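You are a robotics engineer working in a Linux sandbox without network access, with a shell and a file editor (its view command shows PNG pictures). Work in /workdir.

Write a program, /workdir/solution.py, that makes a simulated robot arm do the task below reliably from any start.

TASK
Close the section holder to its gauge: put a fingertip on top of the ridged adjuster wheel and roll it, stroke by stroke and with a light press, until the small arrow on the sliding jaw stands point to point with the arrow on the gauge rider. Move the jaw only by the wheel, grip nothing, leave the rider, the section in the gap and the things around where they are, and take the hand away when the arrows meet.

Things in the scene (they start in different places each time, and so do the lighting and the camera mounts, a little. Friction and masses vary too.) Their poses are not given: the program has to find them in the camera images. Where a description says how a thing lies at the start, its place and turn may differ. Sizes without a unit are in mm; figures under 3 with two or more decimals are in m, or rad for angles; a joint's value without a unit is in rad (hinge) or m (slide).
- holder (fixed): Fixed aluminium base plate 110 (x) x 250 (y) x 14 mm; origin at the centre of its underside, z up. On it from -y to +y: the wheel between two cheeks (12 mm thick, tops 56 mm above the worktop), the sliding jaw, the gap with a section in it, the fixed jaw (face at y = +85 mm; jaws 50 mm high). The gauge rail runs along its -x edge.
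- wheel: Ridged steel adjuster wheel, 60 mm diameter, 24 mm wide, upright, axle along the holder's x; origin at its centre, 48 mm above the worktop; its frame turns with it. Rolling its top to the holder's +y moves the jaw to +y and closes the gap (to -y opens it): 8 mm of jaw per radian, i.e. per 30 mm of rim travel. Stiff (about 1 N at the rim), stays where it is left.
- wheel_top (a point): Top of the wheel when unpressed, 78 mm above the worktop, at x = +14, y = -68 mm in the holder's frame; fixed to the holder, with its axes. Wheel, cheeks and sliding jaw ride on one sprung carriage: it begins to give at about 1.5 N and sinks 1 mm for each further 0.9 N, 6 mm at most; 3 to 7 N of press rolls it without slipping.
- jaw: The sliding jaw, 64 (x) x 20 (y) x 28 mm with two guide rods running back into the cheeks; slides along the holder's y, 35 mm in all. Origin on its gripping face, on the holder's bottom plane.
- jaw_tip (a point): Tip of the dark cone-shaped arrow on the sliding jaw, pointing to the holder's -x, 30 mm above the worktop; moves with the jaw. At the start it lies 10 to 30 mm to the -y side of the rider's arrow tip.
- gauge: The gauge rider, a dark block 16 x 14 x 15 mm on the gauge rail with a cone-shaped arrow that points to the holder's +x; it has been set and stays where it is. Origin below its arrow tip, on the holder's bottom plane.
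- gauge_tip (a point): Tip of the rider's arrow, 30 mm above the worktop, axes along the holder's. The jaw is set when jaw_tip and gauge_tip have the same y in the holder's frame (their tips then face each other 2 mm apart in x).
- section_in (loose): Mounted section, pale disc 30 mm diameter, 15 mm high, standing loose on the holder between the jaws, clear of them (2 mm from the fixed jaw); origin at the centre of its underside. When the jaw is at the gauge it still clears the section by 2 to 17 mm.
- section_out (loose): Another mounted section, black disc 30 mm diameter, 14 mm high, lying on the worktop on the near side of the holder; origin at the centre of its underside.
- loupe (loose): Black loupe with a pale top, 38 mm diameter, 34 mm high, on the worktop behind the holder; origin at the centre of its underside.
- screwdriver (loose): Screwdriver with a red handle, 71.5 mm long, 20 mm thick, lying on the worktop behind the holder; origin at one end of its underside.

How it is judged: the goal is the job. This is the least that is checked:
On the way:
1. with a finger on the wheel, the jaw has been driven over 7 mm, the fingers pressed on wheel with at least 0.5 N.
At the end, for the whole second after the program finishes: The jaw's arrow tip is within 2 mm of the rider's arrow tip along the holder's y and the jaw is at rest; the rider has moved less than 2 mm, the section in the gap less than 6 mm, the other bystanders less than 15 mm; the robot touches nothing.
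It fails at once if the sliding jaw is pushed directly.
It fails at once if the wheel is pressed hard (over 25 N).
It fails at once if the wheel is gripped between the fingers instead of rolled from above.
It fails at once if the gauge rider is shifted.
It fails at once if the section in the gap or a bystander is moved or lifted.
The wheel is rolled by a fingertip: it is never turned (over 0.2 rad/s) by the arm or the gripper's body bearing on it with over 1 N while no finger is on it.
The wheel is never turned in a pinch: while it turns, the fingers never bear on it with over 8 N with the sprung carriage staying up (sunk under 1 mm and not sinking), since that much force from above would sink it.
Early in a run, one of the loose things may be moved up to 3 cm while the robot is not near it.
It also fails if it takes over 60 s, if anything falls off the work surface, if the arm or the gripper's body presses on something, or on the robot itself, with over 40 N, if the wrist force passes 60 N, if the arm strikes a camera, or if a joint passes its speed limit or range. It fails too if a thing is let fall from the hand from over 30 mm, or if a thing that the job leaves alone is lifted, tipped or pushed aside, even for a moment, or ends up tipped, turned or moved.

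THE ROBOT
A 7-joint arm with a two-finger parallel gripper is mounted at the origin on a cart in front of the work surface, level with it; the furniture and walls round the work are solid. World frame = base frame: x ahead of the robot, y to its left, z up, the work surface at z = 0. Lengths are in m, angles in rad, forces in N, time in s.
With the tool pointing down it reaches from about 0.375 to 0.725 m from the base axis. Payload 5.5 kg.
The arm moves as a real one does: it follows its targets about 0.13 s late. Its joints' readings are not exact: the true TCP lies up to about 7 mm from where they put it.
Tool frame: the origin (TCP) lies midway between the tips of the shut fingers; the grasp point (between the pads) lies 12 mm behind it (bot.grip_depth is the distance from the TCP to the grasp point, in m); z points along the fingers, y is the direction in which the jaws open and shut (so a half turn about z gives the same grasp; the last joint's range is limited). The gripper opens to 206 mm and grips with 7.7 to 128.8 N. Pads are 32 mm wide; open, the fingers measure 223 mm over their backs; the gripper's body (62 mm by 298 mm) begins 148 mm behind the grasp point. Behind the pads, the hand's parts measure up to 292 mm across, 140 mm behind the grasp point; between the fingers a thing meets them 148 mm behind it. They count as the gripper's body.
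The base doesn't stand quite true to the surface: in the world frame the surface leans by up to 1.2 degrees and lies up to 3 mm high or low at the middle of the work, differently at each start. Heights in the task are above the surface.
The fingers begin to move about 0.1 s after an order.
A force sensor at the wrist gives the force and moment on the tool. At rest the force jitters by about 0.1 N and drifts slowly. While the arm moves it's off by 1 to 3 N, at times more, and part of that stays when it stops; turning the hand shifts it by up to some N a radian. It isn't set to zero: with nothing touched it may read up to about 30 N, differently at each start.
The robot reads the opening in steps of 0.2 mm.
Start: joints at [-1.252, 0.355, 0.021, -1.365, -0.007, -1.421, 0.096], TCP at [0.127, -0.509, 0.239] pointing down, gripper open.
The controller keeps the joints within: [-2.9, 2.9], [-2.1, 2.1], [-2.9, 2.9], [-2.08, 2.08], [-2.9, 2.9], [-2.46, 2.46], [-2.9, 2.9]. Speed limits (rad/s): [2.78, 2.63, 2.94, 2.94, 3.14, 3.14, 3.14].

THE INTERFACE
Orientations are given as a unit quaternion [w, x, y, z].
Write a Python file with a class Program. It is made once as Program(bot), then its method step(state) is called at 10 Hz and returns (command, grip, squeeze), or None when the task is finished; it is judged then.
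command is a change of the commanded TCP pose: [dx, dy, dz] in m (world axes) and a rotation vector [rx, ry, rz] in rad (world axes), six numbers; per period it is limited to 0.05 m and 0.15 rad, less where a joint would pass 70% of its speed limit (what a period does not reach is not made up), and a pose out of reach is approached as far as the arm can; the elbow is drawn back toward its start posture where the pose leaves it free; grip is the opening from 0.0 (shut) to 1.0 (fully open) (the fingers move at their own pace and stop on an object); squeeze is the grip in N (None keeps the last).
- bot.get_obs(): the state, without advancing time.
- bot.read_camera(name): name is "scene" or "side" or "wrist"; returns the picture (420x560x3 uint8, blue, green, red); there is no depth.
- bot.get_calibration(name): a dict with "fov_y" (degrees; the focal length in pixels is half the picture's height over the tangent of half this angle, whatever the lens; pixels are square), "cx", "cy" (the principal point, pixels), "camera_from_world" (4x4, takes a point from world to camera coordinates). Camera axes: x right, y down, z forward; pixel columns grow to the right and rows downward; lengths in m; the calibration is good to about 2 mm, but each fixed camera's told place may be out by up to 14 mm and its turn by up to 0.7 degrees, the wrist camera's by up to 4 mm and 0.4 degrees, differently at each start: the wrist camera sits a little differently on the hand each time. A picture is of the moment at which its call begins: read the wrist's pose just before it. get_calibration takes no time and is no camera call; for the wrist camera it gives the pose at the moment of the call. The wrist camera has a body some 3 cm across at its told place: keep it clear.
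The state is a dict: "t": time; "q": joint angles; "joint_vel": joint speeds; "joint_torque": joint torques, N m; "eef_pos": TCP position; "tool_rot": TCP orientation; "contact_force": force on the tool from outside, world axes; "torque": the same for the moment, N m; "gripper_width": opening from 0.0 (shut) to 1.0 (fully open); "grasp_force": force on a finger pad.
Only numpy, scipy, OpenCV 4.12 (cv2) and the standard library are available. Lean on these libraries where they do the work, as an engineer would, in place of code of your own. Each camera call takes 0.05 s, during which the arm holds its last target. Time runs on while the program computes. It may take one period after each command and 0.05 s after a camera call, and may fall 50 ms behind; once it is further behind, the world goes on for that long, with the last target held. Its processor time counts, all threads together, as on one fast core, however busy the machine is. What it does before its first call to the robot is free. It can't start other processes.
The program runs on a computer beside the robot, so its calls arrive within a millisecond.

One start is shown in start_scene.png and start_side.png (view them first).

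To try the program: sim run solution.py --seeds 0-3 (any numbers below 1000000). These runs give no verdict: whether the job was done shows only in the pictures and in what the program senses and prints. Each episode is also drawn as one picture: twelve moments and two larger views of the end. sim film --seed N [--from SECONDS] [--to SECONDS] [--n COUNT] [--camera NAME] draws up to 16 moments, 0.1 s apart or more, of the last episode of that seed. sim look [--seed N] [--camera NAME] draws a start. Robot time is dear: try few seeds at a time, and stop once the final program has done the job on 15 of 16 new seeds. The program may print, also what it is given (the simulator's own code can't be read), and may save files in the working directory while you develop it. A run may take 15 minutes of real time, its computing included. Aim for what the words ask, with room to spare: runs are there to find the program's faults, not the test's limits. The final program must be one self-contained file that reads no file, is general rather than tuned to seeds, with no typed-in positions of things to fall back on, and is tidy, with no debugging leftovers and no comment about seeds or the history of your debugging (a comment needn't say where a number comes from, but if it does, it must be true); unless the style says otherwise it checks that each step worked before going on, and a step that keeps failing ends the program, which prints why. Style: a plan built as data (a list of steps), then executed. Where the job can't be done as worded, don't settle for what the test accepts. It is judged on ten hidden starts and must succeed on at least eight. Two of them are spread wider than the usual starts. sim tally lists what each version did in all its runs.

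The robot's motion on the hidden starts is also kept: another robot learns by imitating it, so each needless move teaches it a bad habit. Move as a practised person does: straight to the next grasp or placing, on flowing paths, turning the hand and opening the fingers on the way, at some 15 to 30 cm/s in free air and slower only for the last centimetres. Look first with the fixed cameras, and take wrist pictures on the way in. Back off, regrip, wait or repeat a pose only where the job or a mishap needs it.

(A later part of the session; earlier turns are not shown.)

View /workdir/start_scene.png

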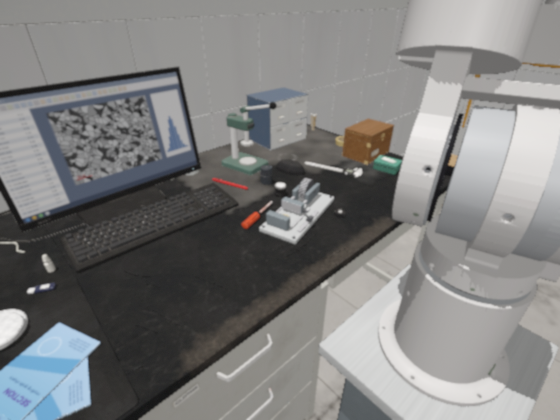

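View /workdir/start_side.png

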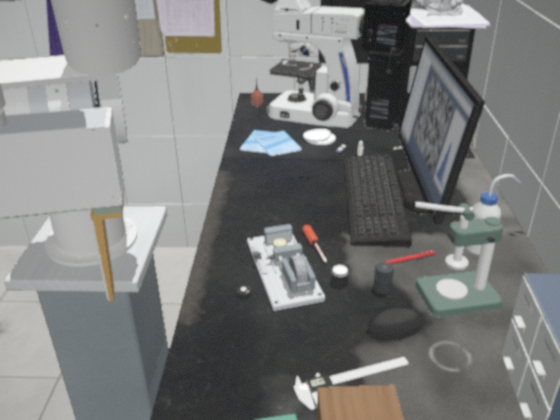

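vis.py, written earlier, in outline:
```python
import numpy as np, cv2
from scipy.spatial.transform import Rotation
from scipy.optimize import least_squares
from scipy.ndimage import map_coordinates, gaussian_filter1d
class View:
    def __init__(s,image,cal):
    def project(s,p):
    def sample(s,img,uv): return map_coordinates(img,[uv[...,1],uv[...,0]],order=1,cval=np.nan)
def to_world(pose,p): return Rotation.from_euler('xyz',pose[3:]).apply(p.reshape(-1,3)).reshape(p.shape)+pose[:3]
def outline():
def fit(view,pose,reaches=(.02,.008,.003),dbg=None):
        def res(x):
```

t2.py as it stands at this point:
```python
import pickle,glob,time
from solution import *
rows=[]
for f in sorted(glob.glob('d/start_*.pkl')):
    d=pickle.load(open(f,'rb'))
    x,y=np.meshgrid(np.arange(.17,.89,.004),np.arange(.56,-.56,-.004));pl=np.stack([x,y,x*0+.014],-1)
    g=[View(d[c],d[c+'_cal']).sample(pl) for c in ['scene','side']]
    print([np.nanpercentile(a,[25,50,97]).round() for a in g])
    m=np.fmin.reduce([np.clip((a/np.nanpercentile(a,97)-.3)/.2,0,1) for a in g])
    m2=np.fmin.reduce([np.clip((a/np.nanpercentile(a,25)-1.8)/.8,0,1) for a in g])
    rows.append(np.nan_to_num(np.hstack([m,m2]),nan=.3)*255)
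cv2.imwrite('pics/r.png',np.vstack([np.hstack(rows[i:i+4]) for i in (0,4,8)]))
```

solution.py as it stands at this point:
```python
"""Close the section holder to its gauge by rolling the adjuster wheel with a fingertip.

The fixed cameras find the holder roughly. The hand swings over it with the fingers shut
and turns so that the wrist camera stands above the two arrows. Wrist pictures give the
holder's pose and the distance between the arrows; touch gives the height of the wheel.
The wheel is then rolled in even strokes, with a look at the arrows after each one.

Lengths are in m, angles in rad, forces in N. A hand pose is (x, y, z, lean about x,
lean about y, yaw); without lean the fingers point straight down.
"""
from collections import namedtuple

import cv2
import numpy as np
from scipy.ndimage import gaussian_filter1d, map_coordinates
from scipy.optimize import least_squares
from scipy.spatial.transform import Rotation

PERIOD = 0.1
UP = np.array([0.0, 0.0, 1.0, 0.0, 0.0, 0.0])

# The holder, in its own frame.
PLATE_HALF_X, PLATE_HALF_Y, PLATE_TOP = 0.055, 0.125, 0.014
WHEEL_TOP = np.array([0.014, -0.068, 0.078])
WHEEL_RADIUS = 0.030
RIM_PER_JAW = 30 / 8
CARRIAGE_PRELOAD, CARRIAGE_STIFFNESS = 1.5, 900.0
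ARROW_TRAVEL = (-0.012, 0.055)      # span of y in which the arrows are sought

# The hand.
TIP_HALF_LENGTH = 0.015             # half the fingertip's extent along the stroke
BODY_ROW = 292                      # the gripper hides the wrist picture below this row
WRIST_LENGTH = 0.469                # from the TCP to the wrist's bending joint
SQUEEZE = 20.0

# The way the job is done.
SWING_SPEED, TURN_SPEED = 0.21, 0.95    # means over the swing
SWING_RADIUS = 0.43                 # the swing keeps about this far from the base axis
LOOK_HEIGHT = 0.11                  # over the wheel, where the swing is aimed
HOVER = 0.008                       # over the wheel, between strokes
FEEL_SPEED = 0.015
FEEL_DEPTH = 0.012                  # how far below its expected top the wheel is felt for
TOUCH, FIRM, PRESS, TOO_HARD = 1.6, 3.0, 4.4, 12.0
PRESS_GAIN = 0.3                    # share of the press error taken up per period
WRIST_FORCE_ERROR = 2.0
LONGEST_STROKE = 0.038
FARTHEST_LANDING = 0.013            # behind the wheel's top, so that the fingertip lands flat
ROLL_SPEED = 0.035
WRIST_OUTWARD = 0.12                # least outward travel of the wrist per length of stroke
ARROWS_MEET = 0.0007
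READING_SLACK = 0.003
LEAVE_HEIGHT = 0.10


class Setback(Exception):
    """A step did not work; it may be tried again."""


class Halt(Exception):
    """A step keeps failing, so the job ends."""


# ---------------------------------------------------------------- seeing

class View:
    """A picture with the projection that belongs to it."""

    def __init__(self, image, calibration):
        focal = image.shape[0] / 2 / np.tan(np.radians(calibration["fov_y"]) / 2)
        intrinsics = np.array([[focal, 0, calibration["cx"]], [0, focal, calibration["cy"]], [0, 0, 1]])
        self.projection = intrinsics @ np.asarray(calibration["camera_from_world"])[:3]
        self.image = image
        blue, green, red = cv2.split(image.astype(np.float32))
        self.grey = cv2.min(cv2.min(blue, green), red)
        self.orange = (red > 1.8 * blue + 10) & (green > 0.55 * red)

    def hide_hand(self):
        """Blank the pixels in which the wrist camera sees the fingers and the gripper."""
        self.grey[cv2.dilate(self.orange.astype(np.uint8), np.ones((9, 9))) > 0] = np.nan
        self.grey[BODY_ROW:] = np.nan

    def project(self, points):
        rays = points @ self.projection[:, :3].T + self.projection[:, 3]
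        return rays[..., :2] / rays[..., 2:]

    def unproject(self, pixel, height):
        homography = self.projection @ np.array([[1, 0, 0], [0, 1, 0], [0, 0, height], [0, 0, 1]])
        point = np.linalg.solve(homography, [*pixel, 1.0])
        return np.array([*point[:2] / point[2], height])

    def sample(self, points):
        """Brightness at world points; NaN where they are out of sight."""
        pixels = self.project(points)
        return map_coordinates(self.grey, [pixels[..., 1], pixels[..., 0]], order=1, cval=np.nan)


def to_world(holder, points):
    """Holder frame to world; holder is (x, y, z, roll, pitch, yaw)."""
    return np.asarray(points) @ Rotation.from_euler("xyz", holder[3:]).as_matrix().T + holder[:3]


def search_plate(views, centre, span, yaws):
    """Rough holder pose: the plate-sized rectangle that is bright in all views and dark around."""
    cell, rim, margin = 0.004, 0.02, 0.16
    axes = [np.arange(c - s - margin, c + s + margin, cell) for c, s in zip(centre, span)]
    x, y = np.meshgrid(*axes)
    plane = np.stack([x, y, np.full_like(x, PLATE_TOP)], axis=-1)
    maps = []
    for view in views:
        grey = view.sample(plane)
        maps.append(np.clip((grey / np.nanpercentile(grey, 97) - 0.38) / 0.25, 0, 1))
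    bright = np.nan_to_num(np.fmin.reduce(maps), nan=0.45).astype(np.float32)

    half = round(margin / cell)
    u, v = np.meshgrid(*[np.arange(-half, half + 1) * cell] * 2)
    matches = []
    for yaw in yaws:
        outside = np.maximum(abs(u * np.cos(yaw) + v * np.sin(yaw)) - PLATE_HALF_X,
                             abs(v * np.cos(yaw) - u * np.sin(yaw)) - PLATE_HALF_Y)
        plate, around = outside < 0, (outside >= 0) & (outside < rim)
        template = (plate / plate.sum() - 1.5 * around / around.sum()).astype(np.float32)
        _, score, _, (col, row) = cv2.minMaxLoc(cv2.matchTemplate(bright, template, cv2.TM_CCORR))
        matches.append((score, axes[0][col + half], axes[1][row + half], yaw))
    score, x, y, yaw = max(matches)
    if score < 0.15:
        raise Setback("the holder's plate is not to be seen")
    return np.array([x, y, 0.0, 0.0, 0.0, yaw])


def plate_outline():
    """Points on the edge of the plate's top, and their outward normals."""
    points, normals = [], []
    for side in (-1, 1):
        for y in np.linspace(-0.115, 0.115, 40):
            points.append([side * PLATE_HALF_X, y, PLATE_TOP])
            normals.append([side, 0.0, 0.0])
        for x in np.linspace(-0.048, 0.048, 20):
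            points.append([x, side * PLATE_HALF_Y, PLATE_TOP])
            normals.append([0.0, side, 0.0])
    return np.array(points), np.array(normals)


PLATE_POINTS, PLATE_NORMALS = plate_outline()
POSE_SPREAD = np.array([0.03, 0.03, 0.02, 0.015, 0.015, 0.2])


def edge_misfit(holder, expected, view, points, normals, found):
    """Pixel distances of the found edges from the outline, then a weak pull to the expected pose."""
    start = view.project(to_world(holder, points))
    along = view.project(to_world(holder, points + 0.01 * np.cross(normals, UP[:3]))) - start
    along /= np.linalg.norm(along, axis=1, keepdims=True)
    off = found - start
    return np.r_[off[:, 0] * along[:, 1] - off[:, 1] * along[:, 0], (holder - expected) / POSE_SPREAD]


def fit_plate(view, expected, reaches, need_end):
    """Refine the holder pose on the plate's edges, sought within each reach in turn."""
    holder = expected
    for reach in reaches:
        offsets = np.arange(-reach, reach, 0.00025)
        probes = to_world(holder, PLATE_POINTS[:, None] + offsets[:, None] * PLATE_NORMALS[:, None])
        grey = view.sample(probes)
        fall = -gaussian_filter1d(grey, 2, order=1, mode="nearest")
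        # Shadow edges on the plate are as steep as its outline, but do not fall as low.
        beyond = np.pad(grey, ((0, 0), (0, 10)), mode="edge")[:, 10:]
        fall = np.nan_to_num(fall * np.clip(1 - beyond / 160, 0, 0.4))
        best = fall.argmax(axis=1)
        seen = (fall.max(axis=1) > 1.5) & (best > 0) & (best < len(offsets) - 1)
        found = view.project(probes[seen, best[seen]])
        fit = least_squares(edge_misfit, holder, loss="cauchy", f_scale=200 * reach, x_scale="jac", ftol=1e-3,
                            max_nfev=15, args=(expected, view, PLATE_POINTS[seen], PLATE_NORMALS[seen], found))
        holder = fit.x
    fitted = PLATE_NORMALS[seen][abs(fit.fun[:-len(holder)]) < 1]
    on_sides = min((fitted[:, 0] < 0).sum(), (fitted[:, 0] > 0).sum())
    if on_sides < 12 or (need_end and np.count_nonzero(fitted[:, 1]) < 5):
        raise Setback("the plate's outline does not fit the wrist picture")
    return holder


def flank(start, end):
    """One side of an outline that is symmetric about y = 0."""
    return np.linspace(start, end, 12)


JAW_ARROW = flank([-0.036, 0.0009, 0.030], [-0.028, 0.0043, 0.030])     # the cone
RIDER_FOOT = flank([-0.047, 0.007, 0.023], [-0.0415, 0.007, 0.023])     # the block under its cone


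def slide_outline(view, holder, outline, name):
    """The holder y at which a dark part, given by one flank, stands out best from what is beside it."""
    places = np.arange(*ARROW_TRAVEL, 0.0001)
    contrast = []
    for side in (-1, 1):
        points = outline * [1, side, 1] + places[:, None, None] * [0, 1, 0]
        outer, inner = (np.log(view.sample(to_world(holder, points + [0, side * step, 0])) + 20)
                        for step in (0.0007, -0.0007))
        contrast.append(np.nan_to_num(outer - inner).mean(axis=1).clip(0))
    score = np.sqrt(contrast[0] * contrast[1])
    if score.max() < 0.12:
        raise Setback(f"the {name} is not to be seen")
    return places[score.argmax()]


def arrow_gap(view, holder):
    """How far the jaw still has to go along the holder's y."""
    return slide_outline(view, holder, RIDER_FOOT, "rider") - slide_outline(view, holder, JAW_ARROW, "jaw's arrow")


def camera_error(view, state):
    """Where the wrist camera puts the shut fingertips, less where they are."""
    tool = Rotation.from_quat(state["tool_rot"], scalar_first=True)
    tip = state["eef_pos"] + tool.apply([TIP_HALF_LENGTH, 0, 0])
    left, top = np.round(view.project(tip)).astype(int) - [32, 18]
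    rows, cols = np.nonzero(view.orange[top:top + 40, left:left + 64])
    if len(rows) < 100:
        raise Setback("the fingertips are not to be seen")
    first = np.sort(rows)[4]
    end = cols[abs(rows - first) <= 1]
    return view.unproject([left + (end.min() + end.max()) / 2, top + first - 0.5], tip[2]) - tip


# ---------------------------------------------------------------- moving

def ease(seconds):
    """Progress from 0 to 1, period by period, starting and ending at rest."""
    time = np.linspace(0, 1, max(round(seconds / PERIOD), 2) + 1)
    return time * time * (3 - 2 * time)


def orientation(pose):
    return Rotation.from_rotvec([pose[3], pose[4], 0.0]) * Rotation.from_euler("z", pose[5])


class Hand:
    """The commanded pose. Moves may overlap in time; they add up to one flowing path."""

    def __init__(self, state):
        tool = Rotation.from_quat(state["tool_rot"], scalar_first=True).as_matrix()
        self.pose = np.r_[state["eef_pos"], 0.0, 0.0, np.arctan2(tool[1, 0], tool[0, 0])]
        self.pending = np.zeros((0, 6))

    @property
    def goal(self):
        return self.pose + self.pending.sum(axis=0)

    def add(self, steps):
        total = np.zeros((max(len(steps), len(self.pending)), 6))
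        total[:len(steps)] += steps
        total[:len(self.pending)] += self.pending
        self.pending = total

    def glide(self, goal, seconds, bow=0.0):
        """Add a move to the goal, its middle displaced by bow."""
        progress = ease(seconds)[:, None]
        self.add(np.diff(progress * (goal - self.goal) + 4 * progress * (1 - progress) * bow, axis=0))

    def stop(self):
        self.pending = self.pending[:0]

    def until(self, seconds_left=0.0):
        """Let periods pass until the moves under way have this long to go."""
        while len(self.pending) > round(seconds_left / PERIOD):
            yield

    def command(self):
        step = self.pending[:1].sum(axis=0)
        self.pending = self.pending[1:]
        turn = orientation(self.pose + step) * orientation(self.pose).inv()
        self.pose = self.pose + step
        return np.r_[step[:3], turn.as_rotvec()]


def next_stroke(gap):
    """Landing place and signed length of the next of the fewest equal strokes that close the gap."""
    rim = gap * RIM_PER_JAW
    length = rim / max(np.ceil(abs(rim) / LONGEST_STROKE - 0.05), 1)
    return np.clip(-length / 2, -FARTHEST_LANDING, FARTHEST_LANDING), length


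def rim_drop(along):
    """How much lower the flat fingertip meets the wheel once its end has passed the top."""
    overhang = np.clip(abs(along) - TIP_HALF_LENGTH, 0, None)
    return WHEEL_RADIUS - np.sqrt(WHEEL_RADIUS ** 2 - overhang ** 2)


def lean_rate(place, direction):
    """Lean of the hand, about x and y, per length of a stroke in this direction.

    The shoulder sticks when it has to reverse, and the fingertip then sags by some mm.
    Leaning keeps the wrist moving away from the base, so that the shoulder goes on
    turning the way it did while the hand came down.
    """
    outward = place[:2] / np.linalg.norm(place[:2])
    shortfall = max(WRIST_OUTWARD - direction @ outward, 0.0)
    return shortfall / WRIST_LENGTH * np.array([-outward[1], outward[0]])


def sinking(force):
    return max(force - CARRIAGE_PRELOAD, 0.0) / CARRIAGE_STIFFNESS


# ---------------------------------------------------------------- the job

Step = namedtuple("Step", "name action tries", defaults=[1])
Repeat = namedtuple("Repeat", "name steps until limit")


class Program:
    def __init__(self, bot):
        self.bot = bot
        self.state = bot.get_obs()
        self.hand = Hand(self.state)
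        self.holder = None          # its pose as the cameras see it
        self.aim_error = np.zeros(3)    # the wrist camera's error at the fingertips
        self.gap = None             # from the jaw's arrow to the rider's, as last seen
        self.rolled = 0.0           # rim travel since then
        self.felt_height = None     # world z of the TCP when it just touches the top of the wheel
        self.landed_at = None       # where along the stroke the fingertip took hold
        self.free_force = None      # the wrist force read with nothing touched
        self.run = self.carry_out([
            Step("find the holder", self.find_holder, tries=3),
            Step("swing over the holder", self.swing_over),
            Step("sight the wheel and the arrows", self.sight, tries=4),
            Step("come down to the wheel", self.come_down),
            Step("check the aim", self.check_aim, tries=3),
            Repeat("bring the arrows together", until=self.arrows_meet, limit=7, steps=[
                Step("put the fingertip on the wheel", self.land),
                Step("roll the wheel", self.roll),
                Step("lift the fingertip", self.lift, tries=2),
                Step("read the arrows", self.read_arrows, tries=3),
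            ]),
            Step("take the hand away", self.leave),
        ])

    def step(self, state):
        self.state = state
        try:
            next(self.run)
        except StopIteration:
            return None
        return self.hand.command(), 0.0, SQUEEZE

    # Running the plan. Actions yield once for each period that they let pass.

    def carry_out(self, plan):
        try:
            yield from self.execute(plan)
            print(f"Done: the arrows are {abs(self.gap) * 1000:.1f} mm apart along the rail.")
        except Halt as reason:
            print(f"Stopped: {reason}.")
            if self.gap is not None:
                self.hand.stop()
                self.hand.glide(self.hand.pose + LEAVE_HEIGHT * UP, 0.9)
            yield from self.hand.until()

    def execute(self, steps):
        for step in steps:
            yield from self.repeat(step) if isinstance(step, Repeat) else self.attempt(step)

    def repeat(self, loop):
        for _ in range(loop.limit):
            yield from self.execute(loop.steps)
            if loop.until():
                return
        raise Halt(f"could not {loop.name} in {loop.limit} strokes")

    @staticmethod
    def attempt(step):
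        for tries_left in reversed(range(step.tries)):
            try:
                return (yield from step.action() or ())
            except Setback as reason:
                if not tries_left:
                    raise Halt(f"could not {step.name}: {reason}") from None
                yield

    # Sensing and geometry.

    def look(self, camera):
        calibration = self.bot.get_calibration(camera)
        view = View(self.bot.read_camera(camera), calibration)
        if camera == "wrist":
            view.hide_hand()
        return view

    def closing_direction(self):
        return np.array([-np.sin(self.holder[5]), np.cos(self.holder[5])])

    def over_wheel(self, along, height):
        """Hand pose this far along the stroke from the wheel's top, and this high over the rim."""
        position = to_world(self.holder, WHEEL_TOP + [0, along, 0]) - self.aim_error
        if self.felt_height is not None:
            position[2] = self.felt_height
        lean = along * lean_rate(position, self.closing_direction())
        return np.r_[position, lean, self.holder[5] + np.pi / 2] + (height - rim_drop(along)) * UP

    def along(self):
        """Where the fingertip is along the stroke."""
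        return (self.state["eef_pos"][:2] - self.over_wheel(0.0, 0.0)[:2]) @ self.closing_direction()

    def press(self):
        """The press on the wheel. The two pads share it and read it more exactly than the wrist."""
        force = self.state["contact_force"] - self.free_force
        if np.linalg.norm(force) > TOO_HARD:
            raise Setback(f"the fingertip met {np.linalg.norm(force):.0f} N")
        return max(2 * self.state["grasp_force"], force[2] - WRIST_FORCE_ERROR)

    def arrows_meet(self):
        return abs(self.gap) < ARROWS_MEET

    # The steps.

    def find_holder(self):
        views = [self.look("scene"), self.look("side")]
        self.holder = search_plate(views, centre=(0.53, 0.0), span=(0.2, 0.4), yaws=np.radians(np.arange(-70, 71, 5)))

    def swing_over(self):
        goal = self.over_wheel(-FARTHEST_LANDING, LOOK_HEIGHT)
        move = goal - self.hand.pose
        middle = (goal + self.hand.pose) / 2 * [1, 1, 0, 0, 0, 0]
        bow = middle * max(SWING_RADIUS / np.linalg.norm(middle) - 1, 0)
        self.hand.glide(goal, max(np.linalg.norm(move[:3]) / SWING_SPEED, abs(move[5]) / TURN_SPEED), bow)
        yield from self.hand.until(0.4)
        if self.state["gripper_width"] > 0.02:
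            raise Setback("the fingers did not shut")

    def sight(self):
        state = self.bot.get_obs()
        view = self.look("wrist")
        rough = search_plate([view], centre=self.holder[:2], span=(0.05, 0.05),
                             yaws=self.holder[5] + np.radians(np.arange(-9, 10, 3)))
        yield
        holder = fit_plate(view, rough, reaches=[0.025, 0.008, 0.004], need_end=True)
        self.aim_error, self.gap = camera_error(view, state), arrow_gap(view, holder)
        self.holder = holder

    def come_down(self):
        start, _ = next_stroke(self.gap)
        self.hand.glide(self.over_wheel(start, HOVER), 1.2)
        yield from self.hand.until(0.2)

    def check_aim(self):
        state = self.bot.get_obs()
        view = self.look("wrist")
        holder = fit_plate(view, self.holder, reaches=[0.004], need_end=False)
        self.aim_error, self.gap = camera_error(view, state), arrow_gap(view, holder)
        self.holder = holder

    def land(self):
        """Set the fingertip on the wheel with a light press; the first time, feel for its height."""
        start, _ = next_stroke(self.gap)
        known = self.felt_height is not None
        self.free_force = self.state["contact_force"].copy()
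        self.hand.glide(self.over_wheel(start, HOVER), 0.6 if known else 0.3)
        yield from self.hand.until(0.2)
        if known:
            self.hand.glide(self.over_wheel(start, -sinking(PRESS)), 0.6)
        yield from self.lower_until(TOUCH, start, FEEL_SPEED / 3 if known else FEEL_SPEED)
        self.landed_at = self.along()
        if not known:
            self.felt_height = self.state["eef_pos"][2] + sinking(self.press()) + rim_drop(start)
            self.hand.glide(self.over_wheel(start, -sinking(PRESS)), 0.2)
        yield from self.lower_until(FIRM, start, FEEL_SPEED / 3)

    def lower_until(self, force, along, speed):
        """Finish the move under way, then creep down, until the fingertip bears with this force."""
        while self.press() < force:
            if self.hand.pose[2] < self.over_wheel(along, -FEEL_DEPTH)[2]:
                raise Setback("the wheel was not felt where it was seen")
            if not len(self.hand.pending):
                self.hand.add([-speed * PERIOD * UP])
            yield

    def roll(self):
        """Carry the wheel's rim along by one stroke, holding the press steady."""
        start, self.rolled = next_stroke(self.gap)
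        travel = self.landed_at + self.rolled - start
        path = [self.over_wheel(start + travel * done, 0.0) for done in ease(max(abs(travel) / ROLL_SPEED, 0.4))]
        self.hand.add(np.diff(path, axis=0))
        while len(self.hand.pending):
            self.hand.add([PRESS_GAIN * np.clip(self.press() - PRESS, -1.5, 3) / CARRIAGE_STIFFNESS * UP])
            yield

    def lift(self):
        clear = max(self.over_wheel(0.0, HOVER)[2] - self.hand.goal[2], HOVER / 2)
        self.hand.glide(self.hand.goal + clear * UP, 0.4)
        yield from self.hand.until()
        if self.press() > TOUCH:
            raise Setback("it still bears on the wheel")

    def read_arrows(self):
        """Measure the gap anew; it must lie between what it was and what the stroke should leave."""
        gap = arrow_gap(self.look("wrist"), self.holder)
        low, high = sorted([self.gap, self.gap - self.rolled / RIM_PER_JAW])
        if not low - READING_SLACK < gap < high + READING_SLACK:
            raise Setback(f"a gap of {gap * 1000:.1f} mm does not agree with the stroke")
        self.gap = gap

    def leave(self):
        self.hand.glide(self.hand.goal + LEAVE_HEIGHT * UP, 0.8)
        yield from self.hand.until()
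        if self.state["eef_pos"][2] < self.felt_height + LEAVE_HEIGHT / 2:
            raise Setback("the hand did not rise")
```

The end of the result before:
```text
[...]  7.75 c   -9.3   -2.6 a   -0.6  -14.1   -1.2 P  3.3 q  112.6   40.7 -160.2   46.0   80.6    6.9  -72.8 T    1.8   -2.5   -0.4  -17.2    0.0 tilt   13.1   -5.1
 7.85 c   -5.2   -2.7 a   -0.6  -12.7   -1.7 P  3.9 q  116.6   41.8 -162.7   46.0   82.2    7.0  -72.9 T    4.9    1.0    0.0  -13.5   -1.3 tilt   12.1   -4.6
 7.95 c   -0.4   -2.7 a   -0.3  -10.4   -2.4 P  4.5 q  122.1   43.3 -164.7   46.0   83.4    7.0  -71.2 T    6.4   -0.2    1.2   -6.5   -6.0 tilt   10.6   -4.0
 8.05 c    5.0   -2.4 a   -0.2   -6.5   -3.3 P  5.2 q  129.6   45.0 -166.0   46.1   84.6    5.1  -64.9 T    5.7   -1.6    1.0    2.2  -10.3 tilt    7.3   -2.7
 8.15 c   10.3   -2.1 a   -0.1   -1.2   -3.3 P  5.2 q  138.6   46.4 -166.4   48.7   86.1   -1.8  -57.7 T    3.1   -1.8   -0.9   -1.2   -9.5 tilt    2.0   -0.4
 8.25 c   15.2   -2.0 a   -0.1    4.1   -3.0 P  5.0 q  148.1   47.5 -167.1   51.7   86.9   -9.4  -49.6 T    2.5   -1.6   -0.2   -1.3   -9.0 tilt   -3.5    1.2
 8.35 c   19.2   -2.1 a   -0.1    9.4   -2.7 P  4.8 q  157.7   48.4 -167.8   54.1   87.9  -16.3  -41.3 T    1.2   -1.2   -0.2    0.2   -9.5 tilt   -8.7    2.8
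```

```bash
cd /workdir; python3 - <<'E'
s=open('solution.py').read()
def rep(a,b):
    global s
    assert s.count(a)==1,a
    s=s.replace(a,b)
rep("HOVER = 0.008                       # over the wheel, between strokes\n","FEEL_HEIGHT = 0.012                 # over the wheel as seen, where feeling for it begins\nHOVER = 0.008                       # over the wheel as felt, between strokes\n")
rep("self.over_wheel(start, HOVER), 1.2)","self.over_wheel(start, FEEL_HEIGHT), 1.2)")
rep('''        self.hand.glide(self.over_wheel(start, HOVER), 0.6 if known else 0.3)
        yield from self.hand.until(0.2)
        if known:
            self.hand.glide(self.over_wheel(start, -sinking(PRESS)), 0.6)
''','''        if known:
            self.hand.glide(self.over_wheel(start, HOVER), 0.6)
            yield from self.hand.until(0.2)
            self.hand.glide(self.over_wheel(start, -sinking(PRESS)), 0.6)
        else:
            self.hand.glide(self.over_wheel(start, FEEL_HEIGHT), 0.2)
''')
rep("ARROWS_MEET = 0.0007","ARROWS_MEET = 0.0008")
open('solution.py','w').write(s)
E
rm d/run_*; cat solution.py dbg.py > dev.py; sim run dev.py --seeds 5-16 | grep -v -E 'drawn|printed'
cat > t5.py <<'E'
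import pickle,glob
from solution import *
import vis
T=[]
for f in sorted(glob.glob('d/run_*')):
    d=pickle.load(open(f,'rb'));h=d['holder']
    cam,o,c,im,_=d['V'][-2];v=View(im,c);v.hide_hand()
    r=slide_outline(v,h,RIDER_FOOT,'r');j=slide_outline(v,h,JAW_ARROW,'j')
    ys=np.arange(-.012,.012,.0001)+r;X,Y=np.meshgrid(np.linspace(-.0578,-.0565,4),ys)
    g=gaussian_filter1d(v.sample(to_world(h,np.stack([X,Y,X*0+.035],-1))).mean(1),4,order=1);post=(ys[g[:120].argmax()]+ys[120+g[120:].argmin()])/2
    ys=np.arange(-.014,.014,.0001)+j;X,Y=np.meshgrid(np.linspace(.008,.02,14),ys)
    g=abs(gaussian_filter1d(v.sample(to_world(h,np.stack([X,Y,X*0+.049],-1))).mean(1),4,order=1));blk=(ys[15+g[15:60].argmax()]+ys[220+g[220:265].argmax()])/2
    print(f,'gap %.1f post-rider %.1f block-jaw %.1f alt gap %.1f'%tuple(1e3*np.array([r-j,post-r,blk-j,post-blk])))
    a=vis.rect(vis.View(im,c),h,.03,-.064,-.016,r-.015,r+.015,.00012)[:250,:400].copy();a=(255*(a/255.)**.7).astype(np.uint8);a[125,:190:6]=(0,0,255);a[125+round((r-j)/.00012),220::6]=(0,255,0);T.append(a)
T+=[a*0]*(-len(T)%4)
cv2.imwrite('pics/r.png',np.vstack([np.hstack(T[i:i+4]) for i in range(0,len(T),4)]))
E
python3 t5.py
```

View /workdir/pics/r.png

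```text
seed 5: ran (13.3 s)
  peaks (forces smoothed over 0.04 s; joint_speed as a share of its limit): {'wrist_N': 7.43, 'joint_speed': 0.24}
    Done: the arrows are 0.2 mm apart along the rail.
    id 22970 looks 11 gaps [26.2 26.1 17.   8.9  0.2] press 3.5-5.5 pose [467.7 -11.6  -5.2   0.3  -0.  -12.3] refit [-1.2  1.3 -0.7] aim [2.8 2.9] felt-seen 3.3
seed 6: ran (10.85 s)
  peaks (forces smoothed over 0.04 s; joint_speed as a share of its limit): {'wrist_N': 6.76, 'joint_speed': 0.22}
    Done: the arrows are 0.2 mm apart along the rail.
    id 52228 looks 11 gaps [14.8 14.6  7.3  0.2] press 3.3-5.5 pose [492.   31.9   2.    0.2   0.1  -5.3] refit [-0.1  0.3 -0.4] aim [ 2.  -0.8] felt-seen 0.4
seed 7: ran (11.35 s)
  peaks (forces smoothed over 0.04 s; joint_speed as a share of its limit): {'wrist_N': 7.46, 'joint_speed': 0.19}
    Done: the arrows are 0.4 mm apart along the rail.
    id 27871 looks 11 gaps [17.  17.   8.8  0.4] press 3.0-5.4 pose [486.8 191.8   2.8   1.3   0.2 -12.1] refit [-0.3  0.  -1.5] aim [ 0.3 -0.7] felt-seen 2.9
seed 8: ran (10.75 s)
  peaks (forces smoothed over 0.04 s; joint_speed as a share of its limit): {'wrist_N': 7.06, 'joint_speed': 0.22}
    Done: the arrows are 0.2 mm apart along the rail.
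    id 1978 looks 11 gaps [12.9 13.3  6.4 -0.2] press 3.3-5.6 pose [464.3 138.1  -3.3   0.1  -0.   13.4] refit [-1.  -0.1 -2. ] aim [ 0.2 -0.6] felt-seen 2.8
seed 9: ran (6.75 s)
  peaks (forces smoothed over 0.04 s; joint_speed as a share of its limit): {'wrist_N': 1.64, 'joint_speed': 0.3}
    Stopped: could not check the aim: the fingertips are not to be seen.
    id 51952 looks 31 gaps [25.5] press 0.0-0.0 pose [ 490.3 -148.1   -2.4    0.     0.    13.3] refit [0. 0. 0.] aim [-5.7 -3.6] felt-seen -75.6
seed 10: ran (10.65 s)
  peaks (forces smoothed over 0.04 s; joint_speed as a share of its limit): {'wrist_N': 7.05, 'joint_speed': 0.22}
    Done: the arrows are 0.0 mm apart along the rail.
    id 33377 looks 11 gaps [16.1 16.2  8.1  0. ] press 3.8-5.4 pose [491.6 -24.3  -2.1  -0.4   0.1 -17.1] refit [ 0.2  0.1 -1.4] aim [-1.3 -0.2] felt-seen 2.1
seed 11: ran (10.05 s)
  peaks (forces smoothed over 0.04 s; joint_speed as a share of its limit): {'wrist_N': 6.92, 'joint_speed': 0.26}
    Done: the arrows are 0.1 mm apart along the rail.
    id 77900 looks 11 gaps [13.1 13.4  6.9 -0.1] press 3.4-5.4 pose [457.7 -90.1  -8.1   0.1  -0.3 -21.3] refit [ 0.2 -0.3 -3. ] aim [ 1.8 -2.8] felt-seen 6.9
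seed 12: ran (13.7 s)
  peaks (forces smoothed over 0.04 s; joint_speed as a share of its limit): {'wrist_N': 7.65, 'joint_speed': 0.2}
    Done: the arrows are 0.2 mm apart along the rail.
    id 40541 looks 11 gaps [25.2 25.6 17.2  9.1  0.2] press 3.1-5.6 pose [457.7 148.8   0.2  -0.1  -0.1 -14.5] refit [-1.  -0.3 -1.4] aim [0.3 0.6] felt-seen 0.5
seed 13: ran (12.9 s)
  peaks (forces smoothed over 0.04 s; joint_speed as a share of its limit): {'wrist_N': 6.64, 'joint_speed': 0.25}
    Done: the arrows are 0.2 mm apart along the rail.
    id 24861 looks 11 gaps [22.1 22.1 14.6  7.3  0.2] press 3.2-5.5 pose [477.5 -43.   -0.9   0.4   0.5  -3.2] refit [-1.   1.3 -1.6] aim [3.7 0.5] felt-seen 0.9
seed 14: stopped at 3.95 s: the program stopped with an error, or used up its computing time (3.95 s)
  peaks (forces smoothed over 0.04 s; joint_speed as a share of its limit): {'wrist_N': 1.26, 'joint_speed': 0.27}
    Traceback (most recent call last):
      File "/workdir/dev.py", line 528, in step
        s.look('wrist');np.set_printoptions(precision=1,suppress=True);print('id',s.id,'looks',s.ns,'gaps',np.array(s.G),'press %.1f-%.1f'%(min(s.F or [0]),max(s.F or [0])),'pose',s.holder*[1e3,1e3,1e3,57.3,57.3,57.3],'refit',(s.holder-s.h0)[:3]*1e3,'aim',s.aim_error[:2]*1e3,'felt-seen %.1f'%(1e3*((s.felt_height or 0)-to_world(s.holder,WHEEL_TOP)[2])))
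                                                                                                                                                                                                                                            ^^^^
    AttributeError: 'Program' object has no attribute 'h0'
    Stopped: could not sight the wheel and the arrows: the fingertips are not to be seen.
seed 15: ran (6.35 s)
  peaks (forces smoothed over 0.04 s; joint_speed as a share of its limit): {'wrist_N': 1.87, 'joint_speed': 0.18}
    Stopped: could not check the aim: the fingertips are not to be seen.
    id 22938 looks 31 gaps [25.8] press 0.0-0.0 pose [498.3  75.9   1.9   2.7   0.  -20.4] refit [0. 0. 0.] aim [-3.3  1.3] felt-seen -76.7
seed 16: ran (11.05 s)
  peaks (forces smoothed over 0.04 s; joint_speed as a share of its limit): {'wrist_N': 6.74, 'joint_speed': 0.26}
    Done: the arrows are 0.2 mm apart along the rail.
    id 57047 looks 31 gaps [14.9 14.9  7.4  0.2] press 3.6-5.7 pose [ 472.4 -100.5    1.7   -0.4    0.    -6.7] refit [-0.3  0.4 -0.7] aim [-0.3 -3.3] felt-seen 1.7
12 run
d/run_1978.pkl gap -0.2 post-rider 0.3 block-jaw -0.1 alt gap 0.2
d/run_22938.pkl gap 26.6 post-rider -0.5 block-jaw -0.1 alt gap 26.2
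Traceback (most recent call last):
  File "/workdir/t5.py", line 14, in <module>
    a=vis.rect(vis.View(im,c),h,.03,-.064,-.016,r-.015,r+.015,.00012)[:250,:400].copy();a=(255*(a/255.)**.7).astype(np.uint8);a[125,:190:6]=(0,0,255);a[125+round((r-j)/.00012),220::6]=(0,255,0);T.append(a)
                                                                                                                                                      ~^^^^^^^^^^^^^^^^^^^^^^^^^^^^^^^^
IndexError: index 347 is out of bounds for axis 0 with size 250
```

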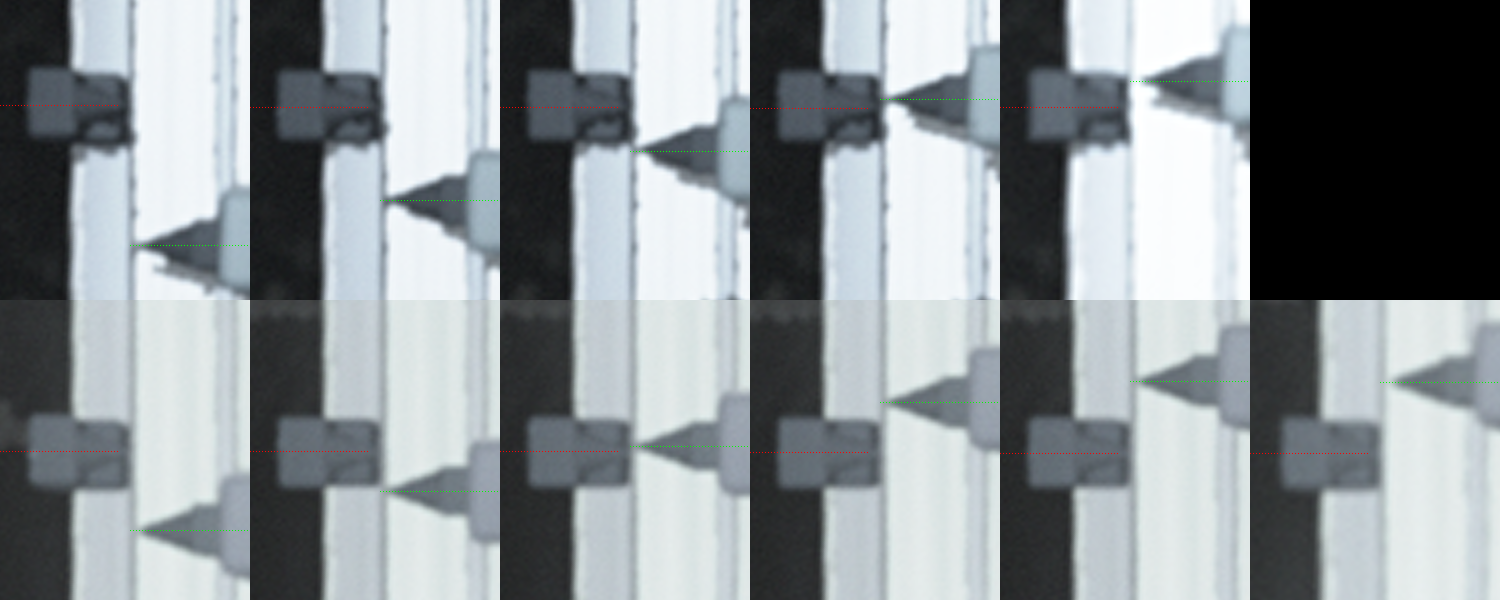

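```bash
cd /workdir; sed -i 's/a\[125+round((r-j)\/.00012),/a[min(249,125+round((r-j)\/.00012)),/' t5.py; python3 t5.py; sed -i 's/s.ns=0;/s.ns=0;s.h0=0;/' dbg.py
cat > t6.py <<'E'
import pickle,glob
from solution import *
T=[]
for f in sorted(glob.glob('d/run_*')):
    d=pickle.load(open(f,'rb'))
    for cam,o,c,im,_ in d['V'][2:4]:
        v=View(im,c);a=im[200:260,215:285];m=np.dstack([v.orange[200:260,215:285]*255]*3).astype(np.uint8)
        print(f,im[245,256],im[245,230],im[232,256]);T.append(cv2.resize(np.hstack([a,m]),None,fx=3,fy=3,interpolation=0))
T+=[T[0]*0]*(-len(T)%4)
cv2.imwrite('pics/f.png',np.vstack([np.hstack(T[i:i+4]) for i in range(0,len(T),4)]))
E
python3 t6.py
```

View /workdir/pics/f.png

View /workdir/pics/r.png

```text
d/run_1978.pkl gap -0.2 post-rider 0.3 block-jaw -0.1 alt gap 0.2
d/run_22938.pkl gap 26.6 post-rider -0.5 block-jaw -0.1 alt gap 26.2
d/run_22970.pkl gap 0.2 post-rider -0.2 block-jaw -0.6 alt gap 0.6
d/run_24861.pkl gap 0.2 post-rider -0.1 block-jaw -0.5 alt gap 0.6
d/run_27871.pkl gap 0.4 post-rider -0.3 block-jaw -0.0 alt gap 0.2
d/run_33377.pkl gap 0.0 post-rider -0.0 block-jaw -0.4 alt gap 0.4
d/run_40541.pkl gap 0.2 post-rider 0.0 block-jaw 0.5 alt gap -0.3
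d/run_51952.pkl gap 25.8 post-rider -0.3 block-jaw -0.4 alt gap 25.9
d/run_52228.pkl gap 0.2 post-rider -0.0 block-jaw 0.0 alt gap 0.2
d/run_57047.pkl gap 0.2 post-rider 0.0 block-jaw -0.0 alt gap 0.3
d/run_77900.pkl gap -0.1 post-rider 0.3 block-jaw -0.5 alt gap 0.8
d/run_1978.pkl [17 52 74] [20 52 77] [23 57 78]
d/run_1978.pkl [17 49 71] [16 47 69] [18 49 73]
d/run_22938.pkl [40 75 98] [133 131 126] [49 78 98]
d/run_22938.pkl [105 122 130] [146 142 137] [102 116 126]
d/run_22970.pkl [26 64 89] [26 64 89] [25 64 89]
d/run_22970.pkl [27 67 92] [25 66 92] [25 64 90]
d/run_24861.pkl [ 56 110 141] [ 51 105 139] [ 64 116 149]
d/run_24861.pkl [ 69 119 150] [ 79 124 152] [ 72 121 152]
d/run_27871.pkl [ 31  77 104] [ 34  77 106] [ 31  79 104]
d/run_27871.pkl [ 29  77 103] [ 34  78 107] [ 32  79 106]
d/run_33377.pkl [ 46 116 154] [115 144 163] [ 46 116 158]
d/run_33377.pkl [ 44 118 159] [123 152 171] [ 48 123 166]
d/run_40541.pkl [ 33  77 102] [ 39  80 104] [ 29  76 100]
d/run_40541.pkl [ 31  77 100] [ 40  79 104] [ 30  75 100]
d/run_51952.pkl [35 57 74] [30 54 71] [39 61 75]
d/run_51952.pkl [43 63 78] [49 68 82] [43 64 79]
d/run_52228.pkl [18 54 72] [16 50 68] [18 51 71]
d/run_52228.pkl [17 52 73] [18 51 70] [21 54 75]
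d/run_57047.pkl [33 58 77] [28 58 75] [37 61 78]
d/run_57047.pkl [46 70 88] [50 75 90] [47 70 89]
d/run_77900.pkl [ 47 126 173] [ 47 126 173] [ 56 128 172]
d/run_77900.pkl [ 44 120 165] [ 45 121 168] [ 52 121 165]
```

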